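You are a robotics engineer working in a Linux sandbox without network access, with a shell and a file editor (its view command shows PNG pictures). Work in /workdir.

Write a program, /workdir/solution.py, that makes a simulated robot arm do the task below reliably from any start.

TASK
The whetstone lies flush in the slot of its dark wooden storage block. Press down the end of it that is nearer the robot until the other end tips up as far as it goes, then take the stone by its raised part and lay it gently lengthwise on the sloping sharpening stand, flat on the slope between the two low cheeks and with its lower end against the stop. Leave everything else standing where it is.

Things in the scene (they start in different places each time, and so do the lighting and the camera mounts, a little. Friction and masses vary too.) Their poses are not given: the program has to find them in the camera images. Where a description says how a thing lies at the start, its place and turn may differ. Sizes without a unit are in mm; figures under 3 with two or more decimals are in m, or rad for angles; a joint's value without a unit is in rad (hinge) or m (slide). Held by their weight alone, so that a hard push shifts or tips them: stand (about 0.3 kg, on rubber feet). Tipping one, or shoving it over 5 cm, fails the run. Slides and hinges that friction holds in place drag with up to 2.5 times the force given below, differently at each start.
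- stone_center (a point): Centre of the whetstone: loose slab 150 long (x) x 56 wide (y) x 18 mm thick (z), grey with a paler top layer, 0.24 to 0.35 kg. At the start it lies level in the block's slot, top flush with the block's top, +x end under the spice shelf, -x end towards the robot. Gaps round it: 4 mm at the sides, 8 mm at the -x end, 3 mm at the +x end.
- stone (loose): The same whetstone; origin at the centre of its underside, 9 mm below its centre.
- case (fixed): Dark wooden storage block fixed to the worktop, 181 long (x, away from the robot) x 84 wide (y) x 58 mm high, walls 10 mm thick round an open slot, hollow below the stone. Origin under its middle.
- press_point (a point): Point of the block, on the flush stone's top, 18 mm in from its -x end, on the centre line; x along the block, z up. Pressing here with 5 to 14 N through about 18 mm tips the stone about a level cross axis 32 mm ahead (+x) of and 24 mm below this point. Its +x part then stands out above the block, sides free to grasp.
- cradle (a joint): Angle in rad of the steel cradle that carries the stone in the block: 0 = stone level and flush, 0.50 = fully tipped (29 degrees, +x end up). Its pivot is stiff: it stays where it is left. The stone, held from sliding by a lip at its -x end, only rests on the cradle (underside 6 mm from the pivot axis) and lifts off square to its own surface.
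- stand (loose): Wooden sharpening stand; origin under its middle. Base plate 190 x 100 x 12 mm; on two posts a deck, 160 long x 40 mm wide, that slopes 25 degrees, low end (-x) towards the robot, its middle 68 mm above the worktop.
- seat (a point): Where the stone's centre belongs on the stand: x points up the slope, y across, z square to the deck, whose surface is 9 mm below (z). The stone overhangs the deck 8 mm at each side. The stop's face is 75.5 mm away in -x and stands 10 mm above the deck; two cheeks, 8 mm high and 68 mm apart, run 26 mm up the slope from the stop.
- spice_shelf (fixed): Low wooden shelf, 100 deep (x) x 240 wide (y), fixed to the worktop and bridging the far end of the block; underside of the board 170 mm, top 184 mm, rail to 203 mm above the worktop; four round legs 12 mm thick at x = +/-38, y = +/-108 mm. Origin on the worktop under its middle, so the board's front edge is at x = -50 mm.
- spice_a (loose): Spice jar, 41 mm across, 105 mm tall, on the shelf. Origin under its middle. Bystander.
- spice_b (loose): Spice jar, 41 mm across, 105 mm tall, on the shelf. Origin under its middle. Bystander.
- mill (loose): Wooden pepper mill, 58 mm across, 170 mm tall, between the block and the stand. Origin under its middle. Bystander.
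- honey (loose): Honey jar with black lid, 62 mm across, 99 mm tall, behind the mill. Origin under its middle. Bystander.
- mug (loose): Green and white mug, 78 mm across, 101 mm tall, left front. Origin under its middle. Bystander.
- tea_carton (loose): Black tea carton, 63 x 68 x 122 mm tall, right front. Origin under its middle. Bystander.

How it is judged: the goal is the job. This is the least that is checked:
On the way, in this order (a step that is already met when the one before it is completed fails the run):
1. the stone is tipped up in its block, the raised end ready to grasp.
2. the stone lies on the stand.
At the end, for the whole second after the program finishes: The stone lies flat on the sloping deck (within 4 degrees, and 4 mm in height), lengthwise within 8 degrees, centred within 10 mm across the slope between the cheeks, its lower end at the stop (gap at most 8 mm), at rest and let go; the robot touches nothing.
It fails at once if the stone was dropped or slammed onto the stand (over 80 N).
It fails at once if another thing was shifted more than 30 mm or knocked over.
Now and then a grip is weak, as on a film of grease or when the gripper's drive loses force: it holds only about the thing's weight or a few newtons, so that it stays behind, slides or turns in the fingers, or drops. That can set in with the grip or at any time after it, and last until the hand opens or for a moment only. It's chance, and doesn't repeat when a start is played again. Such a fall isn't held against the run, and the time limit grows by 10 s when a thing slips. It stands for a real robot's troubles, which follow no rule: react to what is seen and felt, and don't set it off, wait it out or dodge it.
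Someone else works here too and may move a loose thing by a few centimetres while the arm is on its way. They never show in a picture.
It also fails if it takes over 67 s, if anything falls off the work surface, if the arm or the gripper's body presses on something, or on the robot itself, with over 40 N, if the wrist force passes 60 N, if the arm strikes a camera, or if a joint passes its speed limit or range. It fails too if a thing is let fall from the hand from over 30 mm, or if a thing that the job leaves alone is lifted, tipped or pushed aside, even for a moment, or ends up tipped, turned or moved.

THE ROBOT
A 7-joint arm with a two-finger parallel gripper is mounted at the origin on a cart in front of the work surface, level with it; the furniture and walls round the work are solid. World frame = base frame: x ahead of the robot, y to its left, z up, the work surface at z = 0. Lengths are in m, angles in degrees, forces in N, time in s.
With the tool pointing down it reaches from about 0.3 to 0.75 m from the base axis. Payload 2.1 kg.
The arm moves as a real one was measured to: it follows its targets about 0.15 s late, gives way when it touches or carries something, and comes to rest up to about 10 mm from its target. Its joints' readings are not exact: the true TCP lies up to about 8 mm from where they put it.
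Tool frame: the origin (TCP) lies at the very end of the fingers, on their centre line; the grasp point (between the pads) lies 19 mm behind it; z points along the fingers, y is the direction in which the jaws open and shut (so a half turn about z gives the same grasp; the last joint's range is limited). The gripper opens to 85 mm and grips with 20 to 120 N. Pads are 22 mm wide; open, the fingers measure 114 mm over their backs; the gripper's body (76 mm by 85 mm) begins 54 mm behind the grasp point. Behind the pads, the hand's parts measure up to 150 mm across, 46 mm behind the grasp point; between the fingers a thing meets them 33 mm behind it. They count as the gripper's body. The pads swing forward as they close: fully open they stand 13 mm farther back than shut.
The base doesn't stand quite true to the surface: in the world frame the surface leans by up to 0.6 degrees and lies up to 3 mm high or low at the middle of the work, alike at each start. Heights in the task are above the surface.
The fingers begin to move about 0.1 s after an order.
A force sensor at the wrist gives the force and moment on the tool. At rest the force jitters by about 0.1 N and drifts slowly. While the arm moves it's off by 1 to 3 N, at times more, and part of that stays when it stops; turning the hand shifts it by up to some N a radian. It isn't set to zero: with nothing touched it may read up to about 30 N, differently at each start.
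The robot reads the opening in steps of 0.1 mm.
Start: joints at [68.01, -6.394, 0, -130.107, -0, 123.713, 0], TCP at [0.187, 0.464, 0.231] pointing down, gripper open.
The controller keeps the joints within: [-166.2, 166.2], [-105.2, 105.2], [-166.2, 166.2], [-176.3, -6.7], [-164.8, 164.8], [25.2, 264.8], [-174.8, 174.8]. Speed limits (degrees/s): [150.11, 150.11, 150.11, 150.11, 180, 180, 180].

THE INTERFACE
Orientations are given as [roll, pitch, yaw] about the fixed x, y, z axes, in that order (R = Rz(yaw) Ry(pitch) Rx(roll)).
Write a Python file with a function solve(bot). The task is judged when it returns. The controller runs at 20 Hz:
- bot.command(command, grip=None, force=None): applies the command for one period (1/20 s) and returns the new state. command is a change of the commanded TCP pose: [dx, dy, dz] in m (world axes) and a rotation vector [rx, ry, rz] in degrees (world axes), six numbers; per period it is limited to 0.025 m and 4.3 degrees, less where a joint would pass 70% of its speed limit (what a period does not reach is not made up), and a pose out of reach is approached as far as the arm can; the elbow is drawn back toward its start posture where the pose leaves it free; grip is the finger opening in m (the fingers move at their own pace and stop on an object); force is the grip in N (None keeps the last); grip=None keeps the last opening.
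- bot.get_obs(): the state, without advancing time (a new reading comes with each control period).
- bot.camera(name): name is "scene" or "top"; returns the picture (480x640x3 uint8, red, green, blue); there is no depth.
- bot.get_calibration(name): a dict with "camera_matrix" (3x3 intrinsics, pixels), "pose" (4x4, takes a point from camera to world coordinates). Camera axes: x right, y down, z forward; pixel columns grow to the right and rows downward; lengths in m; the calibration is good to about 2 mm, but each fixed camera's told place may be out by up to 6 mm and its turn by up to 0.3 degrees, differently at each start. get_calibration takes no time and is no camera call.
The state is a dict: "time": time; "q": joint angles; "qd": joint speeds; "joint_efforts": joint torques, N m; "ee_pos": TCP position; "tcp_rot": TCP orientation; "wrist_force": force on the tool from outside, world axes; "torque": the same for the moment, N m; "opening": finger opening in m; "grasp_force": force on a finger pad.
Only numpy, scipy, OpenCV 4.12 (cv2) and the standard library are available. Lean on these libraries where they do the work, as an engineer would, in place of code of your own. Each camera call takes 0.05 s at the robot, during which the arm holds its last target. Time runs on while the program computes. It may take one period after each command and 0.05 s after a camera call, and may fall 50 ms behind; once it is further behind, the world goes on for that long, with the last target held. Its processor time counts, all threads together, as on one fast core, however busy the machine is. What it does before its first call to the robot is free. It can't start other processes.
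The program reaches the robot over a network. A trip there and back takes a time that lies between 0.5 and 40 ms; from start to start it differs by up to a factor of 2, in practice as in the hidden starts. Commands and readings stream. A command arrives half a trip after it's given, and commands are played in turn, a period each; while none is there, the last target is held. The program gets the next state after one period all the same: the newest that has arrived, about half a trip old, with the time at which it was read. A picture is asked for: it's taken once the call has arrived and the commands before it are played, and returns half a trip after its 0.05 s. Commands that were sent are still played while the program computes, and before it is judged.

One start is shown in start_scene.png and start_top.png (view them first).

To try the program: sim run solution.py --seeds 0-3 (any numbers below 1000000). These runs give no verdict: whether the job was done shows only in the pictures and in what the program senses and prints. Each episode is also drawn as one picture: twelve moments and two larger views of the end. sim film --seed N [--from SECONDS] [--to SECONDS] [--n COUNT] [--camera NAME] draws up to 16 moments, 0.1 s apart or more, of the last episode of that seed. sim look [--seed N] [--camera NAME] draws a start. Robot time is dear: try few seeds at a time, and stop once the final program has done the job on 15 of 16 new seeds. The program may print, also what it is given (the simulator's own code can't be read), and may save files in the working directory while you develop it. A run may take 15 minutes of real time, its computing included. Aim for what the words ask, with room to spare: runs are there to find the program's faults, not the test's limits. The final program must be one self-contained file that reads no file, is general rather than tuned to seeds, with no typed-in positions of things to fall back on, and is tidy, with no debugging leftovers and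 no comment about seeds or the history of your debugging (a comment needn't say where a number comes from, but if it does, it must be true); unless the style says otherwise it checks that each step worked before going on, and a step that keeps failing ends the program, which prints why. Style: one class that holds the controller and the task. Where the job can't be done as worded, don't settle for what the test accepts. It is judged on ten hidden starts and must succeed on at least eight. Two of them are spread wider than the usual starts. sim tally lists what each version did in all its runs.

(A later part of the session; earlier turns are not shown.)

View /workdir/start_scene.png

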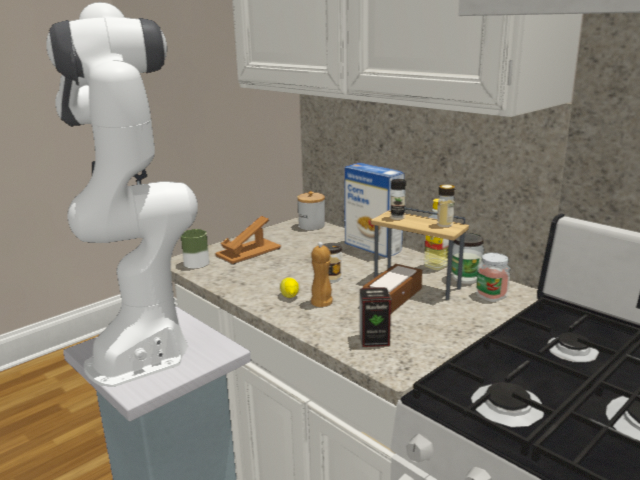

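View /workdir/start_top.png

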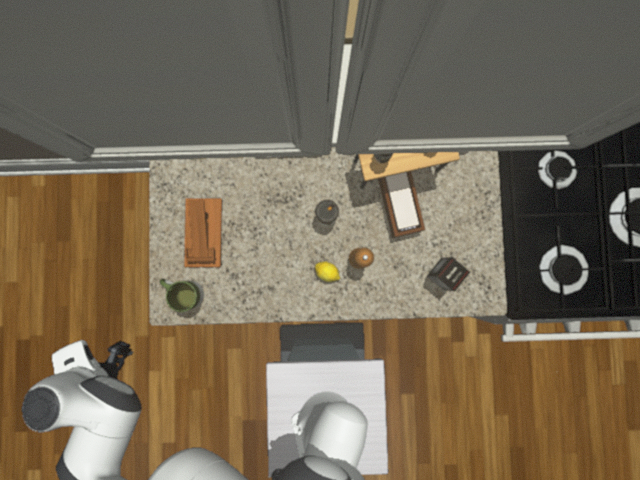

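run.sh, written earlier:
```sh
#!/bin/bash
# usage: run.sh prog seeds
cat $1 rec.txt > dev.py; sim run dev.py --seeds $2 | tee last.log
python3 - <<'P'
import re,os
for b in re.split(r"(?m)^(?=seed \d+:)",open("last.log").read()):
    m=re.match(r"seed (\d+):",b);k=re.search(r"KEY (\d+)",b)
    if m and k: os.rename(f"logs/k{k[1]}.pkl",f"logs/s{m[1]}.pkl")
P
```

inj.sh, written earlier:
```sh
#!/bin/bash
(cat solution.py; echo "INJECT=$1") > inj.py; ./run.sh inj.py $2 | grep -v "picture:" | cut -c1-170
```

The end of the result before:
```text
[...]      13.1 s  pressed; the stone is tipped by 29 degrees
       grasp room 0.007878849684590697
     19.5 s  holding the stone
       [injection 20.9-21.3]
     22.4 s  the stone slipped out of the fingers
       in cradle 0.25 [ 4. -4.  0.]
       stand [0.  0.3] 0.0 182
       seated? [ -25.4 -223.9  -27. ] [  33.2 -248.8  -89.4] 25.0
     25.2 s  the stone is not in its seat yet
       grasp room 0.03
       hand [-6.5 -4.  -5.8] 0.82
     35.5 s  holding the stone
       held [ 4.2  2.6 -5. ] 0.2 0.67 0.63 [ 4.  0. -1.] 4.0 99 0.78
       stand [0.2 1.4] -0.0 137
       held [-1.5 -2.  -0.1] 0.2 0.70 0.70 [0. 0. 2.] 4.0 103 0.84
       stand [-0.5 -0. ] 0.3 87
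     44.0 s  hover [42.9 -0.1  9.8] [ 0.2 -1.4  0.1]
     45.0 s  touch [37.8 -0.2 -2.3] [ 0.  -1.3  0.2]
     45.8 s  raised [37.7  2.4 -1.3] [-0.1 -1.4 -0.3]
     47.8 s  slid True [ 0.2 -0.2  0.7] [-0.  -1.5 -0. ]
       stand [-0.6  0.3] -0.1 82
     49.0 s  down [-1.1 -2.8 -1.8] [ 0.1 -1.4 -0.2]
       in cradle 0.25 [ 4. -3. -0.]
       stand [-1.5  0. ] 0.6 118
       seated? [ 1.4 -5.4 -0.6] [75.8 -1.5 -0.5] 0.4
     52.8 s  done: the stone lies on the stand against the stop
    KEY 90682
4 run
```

```bash
cd /workdir && sed -n 1,520p solution.py
```

```bash
cd /workdir && sed -n 520,1100p solution.py
```

```bash
cd /workdir && cat run.sh inj.sh lg.py cl.py rec.txt; cat last.log | tail -80; ls . logs
```

```text
"""Tip the whetstone up in its block, take it and lay it on the sharpening stand.

Things are located by laying the outlines of their known shapes on the pictures. The top camera
defines the working frame; the scene camera and the arm's readings are registered to it as the
job goes. Heights and the stop are found by touch. Units are m, rad, N and s.
"""
import itertools

import cv2
import numpy as np
from scipy.ndimage import convolve1d
from scipy.optimize import differential_evolution, least_squares
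from scipy.spatial import ConvexHull
from scipy.spatial.transform import Rotation

cv2.setNumThreads(1)


# ---------------------------------------------------------------- geometry

def frame(x=0.0, y=0.0, z=0.0, yaw=0.0, slope=0.0, roll=0.0):
    """Pose whose x axis heads along `yaw` and climbs by `slope`."""
    pose = np.eye(4)
    pose[:3, :3] = Rotation.from_euler("xyz", [roll, -slope, yaw]).as_matrix()
    pose[:3, 3] = x, y, z
    return pose


def level(params):
    """Pose on the worktop from (x, y, yaw)."""
    return frame(params[0], params[1], 0, params[2])


def shifted(pose, offset):
    """The pose moved along the world axes."""
    moved = pose.copy()
    moved[:3, 3] += offset
    return moved


def apply(pose, points):
    return np.asarray(points) @ pose[:3, :3].T + pose[:3, 3]


def relative(base, pose):
    return np.linalg.inv(base) @ pose


def turn_between(a, b):
    """Rotation vector, in world axes, that takes pose a's orientation to b's."""
    return Rotation.from_matrix(b[:3, :3] @ a[:3, :3].T).as_rotvec()


def heading(pose):
    """Yaw of a pose, taken from its y axis."""
    return np.arctan2(-pose[0, 1], pose[1, 1])


def bearing(pose):
    """Direction of a pose's place from the robot's base."""
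    return np.arctan2(pose[1, 3], pose[0, 3])


def box(x, y, z):
    return np.array(list(itertools.product(x, y, z)), float)


def ring(radius, *heights):
    return np.array([[radius * np.cos(a), radius * np.sin(a), z]
                     for a in np.radians(range(0, 360, 30)) for z in heights])


def grid(*axes):
    return np.stack(np.meshgrid(*axes, indexing="ij"), -1).reshape(-1, len(axes))


def span(reach, step):
    return np.arange(-round(reach / step), round(reach / step) + 1) * step


def box_surface(corners, step=0.006):
    """Points all over the faces of a box() in any pose."""
    edges = corners[[4, 2, 1]] - corners[0]
    shares = grid(*[np.linspace(0, 1, int(np.linalg.norm(edge) / step) + 2) for edge in edges])
    return corners[0] + shares[(shares % 1 == 0).any(1)] @ edges


def clearance(pose, parts, points):
    """Least distance from convex parts at a pose to world points; negative if one is inside."""
    local = apply(np.linalg.inv(pose), points)
    least = 0.03
    for part in parts:
        near = local[((local > part.min(0) - least) & (local < part.max(0) + least)).all(1)]
        if len(near):
            planes = ConvexHull(part).equations
            least = min(least, (near @ planes[:, :3].T + planes[:, 3]).max(1).min())
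            if least < 0:
                break
    return least


# ------------------------------------------------------------------ shapes

UP = np.array([0.0, 0.0, 1.0])
DOWN = np.diag([1.0, -1.0, -1.0, 1.0])  # tool pointing along a frame's -z, jaws along its y

STONE = [box((-0.075, 0.075), (-0.028, 0.028), (-0.009, 0.009))]
PALE_LAYER = [box((-0.075, 0.075), (-0.028, 0.028), (0.005, 0.009))]
HEEL = frame(-0.075, 0, -0.009)  # the stone's lower end, at its underside

SLOPE = np.radians(25)
SEAT = frame(0, 0, 0.068, slope=SLOPE) @ frame(z=0.009)
STAND = [box((-0.095, 0.095), (-0.05, 0.05), (0, 0.012)),
         apply(SEAT, box((-0.08, 0.08), (-0.02, 0.02), (-0.017, -0.009))),
         apply(SEAT, box((-0.0835, -0.0495), (-0.04, 0.04), (-0.017, -0.001)))]

BLOCK_TOP = 0.058
BLOCK = [box((-0.0905, 0.0905), (-0.042, 0.042), (0, BLOCK_TOP))]
FLUSH_FACE = [box((-0.0725, 0.0775), (-0.028, 0.028), (BLOCK_TOP,))]
FULL_TIP = 0.5
# The shelf in the block's frame: board, room taken by the jars, legs.
SHELF_EDGE = 0.05
SHELF = ([box((SHELF_EDGE, 0.16), (-0.12, 0.12), (0.17, 0.184)), box((0.075, 0.16), (-0.12, 0.12), (0.184, 0.29))]
         + [box((x - 0.008, x + 0.008), (y - 0.008, y + 0.008), (0, 0.17))
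            for x in (0.067, 0.143) for y in (-0.108, 0.108)])

# Bystanders on the worktop: weights of (redness, blueness, darkness), radius and height.
BYSTANDERS = {"mill": ((1, 0, 0), 0.029, 0.17), "lemon": ((0, -1, 0), 0.036, 0.06),
              "mug": ((-1, -0.5, 0.05), 0.05, 0.101), "carton": ((3, 1, 1), 0.047, 0.122),
              "honey": ((0, 1, 0.25), 0.032, 0.099)}

# The shut gripper's outline and the wrist behind it, in the tool frame.
LINKAGE = np.vstack([box((-0.0126, 0.0126), (0, 0.0275), (-0.0455,)), box((-0.0144, 0.0144), (0, 0.06), (-0.084,)),
                     box((-0.009, 0.009), (0, 0.058), (-0.092,))])
SHUT_HAND = [np.vstack([box((-0.011, 0.011), (-0.003, 0.003), (0,)),
                        box((-0.011, 0.011), (-0.0125, 0.0125), (-0.014, -0.045))]),
             LINKAGE, LINKAGE * [1, -1, 1],
             np.vstack([box((-0.016, 0.016), (-0.02, 0.02), (-0.05,)),
                        box((-0.012, 0.012), (-0.036, 0.036), (-0.09, -0.11))]),
             np.vstack([box((-0.012, 0.012), (-0.036, 0.036), (-0.108,)), ring(0.037, -0.13, -0.17)])]
WRIST = [ring(0.046, -0.16, -0.33), apply(frame(yaw=np.pi / 4), box((0, 0.092), (-0.032, 0.032), (-0.225, -0.175)))]

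# The arm's modified Denavit-Hartenberg rows (a, d, alpha), and its links as (joint, hull of balls).
DH = [(0, 0.333, 0), (0, 0, -90), (0, 0.316, 90), (0.0825, 0, 90), (-0.0825, 0.384, -90), (0, 0, 90), (0.088, 0, 90)]
BALL = np.vstack([ring(1, 0), ring(0.7, -0.7, 0.7), UP, -UP])
LINKS = [(joint, np.vstack([radius * BALL + centre for *centre, radius in balls])) for joint, balls in (
    (2, [(0, 0, -0.316, 0.08), (0, 0, -0.05, 0.065), (0.0825, 0.06, 0, 0.06)]),
    (3, [(0, 0, -0.06, 0.06), (0, 0, 0.06, 0.06), (-0.0825, 0.1, 0, 0.062)]),
    (4, [(0, 0, -0.26, 0.06), (0, 0.075, -0.13, 0.04), (0, 0.08, 0, 0.05), (0, 0, 0, 0.05)]),
    (5, [(0, 0, 0, 0.05), (0.088, 0.04, 0, 0.048), (0.088, -0.03, 0, 0.048)]))]

AREA_X, AREA_Y, CELL = (0.26, 0.76), (-0.52, 0.52), 0.004  # the part of the worktop that is searched


def cradled(angle):
    """Pose of the stone's centre in the block's frame at a cradle angle."""
    return frame(-0.0225, 0, 0.034, slope=angle) @ frame(0.025, 0, 0.015)


def hand_parts(opening):
    """Fingers, linkages, body and wrist as convex parts in the tool frame."""
    inner, outer, knuckle = opening / 2, opening / 2 + 0.0145, 0.063 + 0.14 * opening
    tip = -0.013 * (opening / 0.085) ** 2.4
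    side = [np.vstack([box((-0.011, 0.011), (inner, inner + 0.007), (tip,)),
                       box((-0.011, 0.011), (inner, outer), (tip - 0.014, -0.05))]),
            np.vstack([box((-0.016, 0.016), (inner, outer + 0.014), (tip - 0.04,)),
                       box((-0.02, 0.02), (0, knuckle), (-0.075, -0.1))])]
    body = np.vstack([box((-0.02, 0.02), (-0.043, 0.043), (-0.073,)), ring(0.04, -0.115, -0.17)])
    return side + [part * [1, -1, 1] for part in side] + [body] + WRIST


def arm_solids(joints):
    """The upper arm, elbow, forearm and wrist in world coordinates, from joint angles in degrees."""
    poses = [np.eye(4)]
    for (a, d, alpha), angle in zip(DH, np.radians(joints)):
        poses.append(poses[-1] @ frame(x=a, roll=np.radians(alpha)) @ frame(z=d, yaw=angle))
    return [apply(poses[joint + 1], points) for joint, points in LINKS]


# ------------------------------------------------------------------ vision

def project(camera, points):
    pose = camera["pose"]
    rays = (points - pose[:3, 3]) @ (pose[:3, :3] @ camera["camera_matrix"].T)
    return rays[..., :2] / rays[..., 2:]


def sample(image, pixels):
    """Image values at pixels of shape (rows, columns, 2), with a trailing channel axis."""
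    if pixels.size == 0:
        return np.zeros(pixels.shape[:2] + (1,))
    values = cv2.remap(image, pixels.astype(np.float32), None, cv2.INTER_LINEAR, borderMode=cv2.BORDER_REPLICATE)
    return values.reshape(pixels.shape[:2] + (-1,))


def plan_view(camera, image, height):
    """The picture resampled on a level grid; rows run along x, columns along y."""
    x, y = np.arange(*AREA_X, CELL), np.arange(*AREA_Y, CELL)
    return sample(image, project(camera, grid(x, y, [height])).reshape(len(x), len(y), 2)).squeeze()


def cover(camera, solids, margin=0):
    """Mask of the pixels covered by convex solids given in world coordinates."""
    mask = np.zeros((480, 640), np.uint8)
    for solid in solids:
        hull = cv2.convexHull(np.round(16 * project(camera, solid)).astype(np.int32))
        cv2.fillConvexPoly(mask, hull, 1, shift=4)
    return cv2.dilate(mask, None, iterations=margin) if margin else mask


def blobs(mask, least_width):
    """Contours of a mask's blobs that are at least so many pixels wide, the largest first."""
    kernel = cv2.getStructuringElement(cv2.MORPH_ELLIPSE, (least_width, least_width))
    solid = cv2.morphologyEx(mask.astype(np.uint8), cv2.MORPH_OPEN, kernel)
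    contours, _ = cv2.findContours(solid, cv2.RETR_EXTERNAL, cv2.CHAIN_APPROX_NONE)
    return sorted(contours, key=cv2.contourArea, reverse=True)


def unproject(camera, pixel, plane):
    """Where the ray through a pixel meets the x-y plane of a pose."""
    eye, normal = camera["pose"][:3, 3], plane[:3, 2]
    ray = camera["pose"][:3, :3] @ np.linalg.solve(camera["camera_matrix"], [*pixel, 1.0])
    return eye + ray * ((plane[:3, 3] - eye) @ normal) / (ray @ normal)


def features(image):
    """Feature maps of a picture that is scaled to make the worktop white.

    wood, grey, pale, dark and colour are scaled so that a step of 1 is a clear edge.
    """
    r, g, b = cv2.split(image)
    redness, blueness, darkness = (r - g) / (r + g + 0.1), (b - r) / (b + r + 0.2), -np.log(g + 0.1)
    return {"image": image, "redness": redness, "tints": cv2.merge([redness, blueness, darkness]),
            "wood": (r - g) / 0.05, "grey": np.maximum(blueness, -0.1) / 0.018, "pale": b / 0.2,
            "dark": np.maximum(darkness, 0) / 0.14, "colour": cv2.merge([darkness / 0.08, blueness / 0.025])}


def rectangle(x, y, low, high, half_width):
    return (x > low) & (x < high) & (abs(y) < half_width)


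def stand_template(x, y):
    return (rectangle(x, y, -0.095, 0.095, 0.05),
            rectangle(x, y, -0.111, 0.111, 0.066) & ~rectangle(x, y, -0.097, 0.097, 0.052))


def block_template(x, y):
    rim = rectangle(x, y, -0.0905, 0.02, 0.042) & ~rectangle(x, y, -0.0805, 0.03, 0.032)
    around = rectangle(x, y, -0.108, 0.02, 0.064) & ~rectangle(x, y, -0.096, 0.03, 0.054)
    return rim, around | rectangle(x, y, -0.07, 0.02, 0.026)


def disc_template(x, y):
    radius = np.hypot(x, y)
    return radius < 0.03, (radius > 0.046) & (radius < 0.056)


def match_template(view, template, yaws=(0,)):
    """Best (contrast, [x, y, yaw]) of a template's bright part against its dark part in a plan view."""
    x, y = np.meshgrid(span(0.13, CELL), span(0.13, CELL), indexing="ij")
    found = []
    for yaw in yaws:
        c, s = np.cos(yaw), np.sin(yaw)
        bright, dark = template(c * x + s * y, c * y - s * x)
        kernel = (bright / bright.sum() - dark / dark.sum()).astype(np.float32)
        _, best, _, (col, row) = cv2.minMaxLoc(cv2.filter2D(view, -1, kernel))
        found.append((best, np.array([AREA_X[0] + row * CELL, AREA_Y[0] + col * CELL, yaw])))
    return max(found, key=lambda item: item[0])


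def outline(camera, pose, parts, hidden):
    """Points (object frame) on the visible silhouette of convex parts, and outward image normals."""
    points, normals = [np.zeros((0, 3))], [np.zeros((0, 2))]
    for part in parts:
        corners = project(camera, apply(pose, part))
        hull = cv2.convexHull(corners.astype(np.float32), returnPoints=False)[:, 0]
        others = cover(camera, [apply(pose, other) for other in parts if other is not part])
        for a, b in zip(hull, np.roll(hull, -1)):
            along = corners[b] - corners[a]
            length = np.hypot(*along)
            if length < 4:
                continue
            normal = np.array([along[1], -along[0]]) / length
            share = np.linspace(1.5 / length, 1 - 1.5 / length, int(length / 2))[:, None]
            pixels = corners[a] + share * along
            visible = (sample(others, pixels[None] + 1.5 * normal) + sample(hidden, pixels[None])).ravel() == 0
            points.append((part[a] + share * (part[b] - part[a]))[visible])
            normals.append(np.tile(normal, (visible.sum(), 1)))
    return np.vstack(points), np.vstack(normals)


def contrast(feature, pixels, normals):
    """Step across an outline at pixels of shape (rows, points, 2).

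    A one-channel feature must fall outwards; with more channels any change counts.
    """
    sideways = normals[..., ::-1] * [1, -1]
    step = sum(sample(feature, pixels - normals + k * sideways) - sample(feature, pixels + normals + k * sideways)
               for k in (-1.5, 0, 1.5)) / 3
    return step[..., 0] if feature.ndim == 2 else np.linalg.norm(step, axis=-1)


def find_edges(feature, pixels, normals, reach):
    """The strongest edge along each normal: its pixel and its contrast."""
    offsets = span(reach + 0.5, 0.5)
    profile = contrast(feature, pixels + offsets[:, None, None] * normals, normals)
    peak = np.clip(profile.argmax(0), 1, len(offsets) - 2)
    before, top, after = (profile[peak + k, np.arange(len(peak))] for k in (-1, 0, 1))
    offset = offsets[peak] + 0.25 * (before - after) / np.minimum(before - 2 * top + after, -1e-6)
    return pixels + offset[:, None] * normals, np.where((top >= before) & (top >= after), top, 0)


def best_shift(cues, pose, shifts):
    """The world shift that lays a pose's outlines on the most edges: (share of edges hit, shift).

    A cue is (camera, feature map, convex parts, mask of hidden pixels).
    """
    score, count = -50 * np.linalg.norm(shifts, axis=1), 1
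    for camera, feature, parts, hidden in cues:
        points, normals = outline(camera, pose, parts, hidden)
        moves = project(camera, pose[:3, 3] + shifts) - project(camera, pose[:3, 3])
        moves, index = np.unique(np.round(moves) @ [1, 1j], return_inverse=True)
        pixels = project(camera, apply(pose, points)) + np.c_[moves.real, moves.imag][:, None]
        score += np.tanh(np.maximum(contrast(feature, pixels, normals), -0.6) / 2).sum(1)[index]
        count += len(points)
    return score.max() / count, shifts[score.argmax()]


def fit_edges(cues, pose_of, start, sigma, reaches=(3, 2, 1.5)):
    """Refine pose parameters on image edges: (pose, number of outline points on an edge, their share)."""
    params, sigma = np.array(start, float), np.array(sigma)

    def misfits(p):
        pose = pose_of(p)
        return np.concatenate([((project(camera, apply(pose, points)) - edges) * normals).sum(1)
                               for camera, points, normals, edges in matches])

    def residuals(p):
        misfit = misfits(p)
        return np.r_[np.sign(misfit) * np.sqrt(np.log1p((misfit / 0.6) ** 2) / 2), (p - start) / sigma]

    for reach in reaches:
        matches, count = [], 1
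        for camera, feature, parts, hidden in cues:
            points, normals = outline(camera, pose_of(params), parts, hidden)
            edges, strength = find_edges(feature, project(camera, apply(pose_of(params), points)), normals, reach)
            matches.append((camera, points[strength > 1], normals[strength > 1], edges[strength > 1]))
            count += len(points)
        params = least_squares(residuals, params, x_scale=sigma, max_nfev=8).x
    agreeing = (abs(misfits(params)) < 1).sum()
    return pose_of(params), agreeing, agreeing / count


def stone_evidence(sights, poses):
    """How well the stone's silhouette lies on edges, for an array of poses.

    A sight is (camera, feature map, mask of the pixels that may show the stone).
    """
    corners = STONE[0]
    first, second = np.array([(i, i | bit) for i in range(8) for bit in (1, 2, 4) if not i & bit]).T
    sides = np.sign(corners[first] + corners[second])  # the two faces that meet in each edge
    world = corners @ poses[:, :3, :3].transpose(0, 2, 1) + poses[:, None, :3, 3]
    share = np.linspace(0.08, 0.92, 7)[:, None]
    total = 0
    for camera, feature, plausible in sights:
        eye = np.einsum("nji,nj->ni", poses[:, :3, :3], camera["pose"][:3, 3] - poses[:, :3, 3])
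        on_outline = (sides * eye[:, None] > corners[-1]).sum(-1) == 1
        pixels = project(camera, world)
        along = pixels[:, second] - pixels[:, first]
        length = np.linalg.norm(along, axis=-1) + 1e-9
        normals = along[..., ::-1] * [1, -1] / length[..., None]
        normals *= np.sign((normals * (pixels[:, first] - pixels.mean(1, keepdims=True))).sum(-1, keepdims=True))
        points = (pixels[:, first, None] + share * along[:, :, None]).reshape(len(poses), -1, 2)
        normals, weight = np.repeat(normals, len(share), 1), np.repeat(length * on_outline, len(share), 1)
        hits = np.tanh(contrast(feature, points, normals) / 2) * sample(plausible, points - 2 * normals)[..., 0]
        total = total + (hits * weight).sum(1) / weight.sum(1)
    return total / len(sights)


def search_stone(sights, base, reach, ray):
    """The best pose within `reach` (x, y, along a ray, yaw, pitch, roll) of a base pose: (evidence, pose)."""
    free = np.flatnonzero(reach)

    def poses(values):
        params = np.zeros((values.shape[1], 6))
        params[:, free] = values.T
        found = np.tile(base, (len(params), 1, 1))
        found[:, :3, :3] = base[:3, :3] @ Rotation.from_euler("ZYX", params[:, 3:]).as_matrix()
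        found[:, :3, 3] += params[:, :2] @ base[:3, :2].T + params[:, 2:3] * ray
        return found

    result = differential_evolution(
        lambda values: -stone_evidence(sights, poses(values)), [(-reach[i], reach[i]) for i in free],
        popsize=4 * len(free), maxiter=2 * len(free) ** 2 - 4, mutation=(0.4, 0.8), polish=False,
        vectorized=True, updating="deferred", x0=np.zeros(len(free)), seed=0)
    return -result.fun, poses(result.x[:, None])[0]


# ---------------------------------------------------------------- the task

PERIOD = 0.05
SQUEEZE = 100.0
WIDE = 0.082
TRIM_LIMIT = np.array([0.06] * 3 + [0.15] * 3)
NO_SERVO = np.zeros((6, 6))
CARRY_HEIGHT = 0.30  # clears the mill even if the stone swings down in the fingers
JOINT_PACE = 60.0  # degrees/s
ATTEMPTS = 5


class Task:
    """The arm's controller and the job. A step that fails raises RuntimeError with the reason."""

    def __init__(self, bot):
        self.bot = bot
        self.cameras = {name: bot.get_calibration(name) for name in ("top", "scene")}
        self.state = bot.get_obs()
        self.forces = [self.state["wrist_force"]]
        self.goal = self.reading()  # where the reading should be
        self.trail = [self.goal] * 5  # the last goals, which the arm follows late
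        self.sent = self.goal  # the commanded pose
        self.trim = np.zeros(6)  # integral correction between goal and command
        self.offset = np.zeros(3)  # TCP as the cameras see it, less the reading
        self.sighted_at = None  # where that was last measured
        self.sight_error = np.zeros(3)  # what touch has shown a sighting of the hand to be out by
        self.opening, self.squeeze = None, None
        self.white = self.first = self.worktop = self.block = self.stand = None
        self.in_hand = None  # the stone's pose in the tool frame while it is held

    def say(self, text):
        print(f"{self.state['time']:5.1f} s  {text}")

    # ------------------------------------------------------------- motion

    def reading(self):
        pose = frame(*self.state["ee_pos"])
        pose[:3, :3] = Rotation.from_euler("xyz", self.state["tcp_rot"], degrees=True).as_matrix()
        return pose

    def tool(self):
        return shifted(self.reading(), self.offset)

    def force(self, periods=2):
        return np.mean(self.forces[-periods:], axis=0)

    def step(self, goal=None, servo=np.eye(6)):
        """One control period. `servo` selects the directions in which the arm's sag is trimmed out."""
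        if goal is not None:
            self.goal = goal
        self.trail = self.trail[1:] + [self.goal]
        earlier, due, later = self.trail[:3]
        velocity = (later[:3, 3] - earlier[:3, 3]) / (2 * PERIOD)
        spin = turn_between(earlier, later) / (2 * PERIOD)
        error = np.r_[due[:3, 3] - self.state["ee_pos"], turn_between(self.reading(), due)]
        # Lag along the path, and error during fast motion, say little about the sag.
        error[:3] -= velocity * (error[:3] @ velocity) / (velocity @ velocity + 0.04 ** 2)
        gain = 0.14 / (1 + velocity @ velocity / 0.15 ** 2 + spin @ spin / 0.2 ** 2)
        self.trim = np.clip(self.trim + gain * servo @ error, -TRIM_LIMIT, TRIM_LIMIT)

        target = shifted(self.goal, self.trim[:3])
        target[:3, :3] = Rotation.from_rotvec(self.trim[3:]).as_matrix() @ target[:3, :3]
        travel, turn = target[:3, 3] - self.sent[:3, 3], turn_between(self.sent, target)
        travel /= max(1, np.linalg.norm(travel) / 0.024)
        turn /= max(1, np.linalg.norm(turn) / np.radians(4.2))
        self.sent = shifted(self.sent, travel)
        self.sent[:3, :3] = Rotation.from_rotvec(turn).as_matrix() @ self.sent[:3, :3]
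        self.state = self.bot.command(np.r_[travel, np.degrees(turn)], grip=self.opening, force=self.squeeze)
        self.forces.append(self.state["wrist_force"])

    def hold(self, seconds):
        for _ in range(round(seconds / PERIOD)):
            self.step(servo=NO_SERVO)

    def settle(self, tolerance=0.0015, seconds=0.9):
        for _ in range(round(seconds / PERIOD)):
            self.step()
            if (np.linalg.norm(self.goal[:3, 3] - self.state["ee_pos"]) < tolerance
                    and np.linalg.norm(turn_between(self.goal, self.reading())) < 8 * tolerance
                    and abs(self.state["qd"]).max() < 1500 * tolerance):
                return

    def rebase(self):
        """Make the present place the goal without changing what is commanded."""
        lead = self.goal[:3, 3] - self.state["ee_pos"]
        self.trim[:3] += lead
        self.goal = shifted(self.goal, -lead)
        self.trail = [self.goal] * 5

    def move(self, *legs, until=None, servo=np.eye(6), bump=14.0):
        """Follow (pose, speed) legs with rounded corners; False if `until` stopped the move."""
        start = Rotation.from_matrix(self.goal[:3, :3])
        path = [np.r_[self.goal[:3, 3], 0, 0, 0]]
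        for pose, speed in legs:
            end = np.r_[pose[:3, 3] - self.offset, turn_between(self.goal, pose)]
            change = end - path[-1]
            seconds = np.linalg.norm(np.r_[change[:3] / speed, change[3:] / [0.65, 0.65, 1.0]])
            path.extend(np.linspace(path[-1], end, int(seconds / PERIOD) + 2)[1:])
        half = 8 if max(speed for _, speed in legs) > 0.15 else 5
        window = np.hanning(2 * half + 1)
        path = np.pad(path, ((half - 2, half - 2), (0, 0)), mode="edge")
        path = convolve1d(path, window / window.sum(), axis=0, mode="nearest")
        zero, progress, pace, passed = self.force(4), 0.0, 1.0, []
        while progress < len(path) - 1:
            # Slow down where the joints have to turn fast, as they do with the wrist stretched out.
            pace += 0.35 * (np.clip(pace * JOINT_PACE / (abs(self.state["qd"]).max() + 1), 0.25, 1) - pace)
            progress += pace
            point = np.array([np.interp(progress, range(len(path)), column) for column in path.T])
            goal = frame(*point[:3])
            goal[:3, :3] = (Rotation.from_rotvec(point[3:]) * start).as_matrix()
            passed.append((self.goal, self.trim.copy()))
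            self.step(goal, servo)
            if until is not None and until():
                return False
            if np.linalg.norm(self.force() - zero) > bump:
                for goal, self.trim in passed[:-13:-2]:
                    self.step(goal, NO_SERVO)
                self.hold(0.4)
                raise RuntimeError("the hand met something unexpected")
        return True
```

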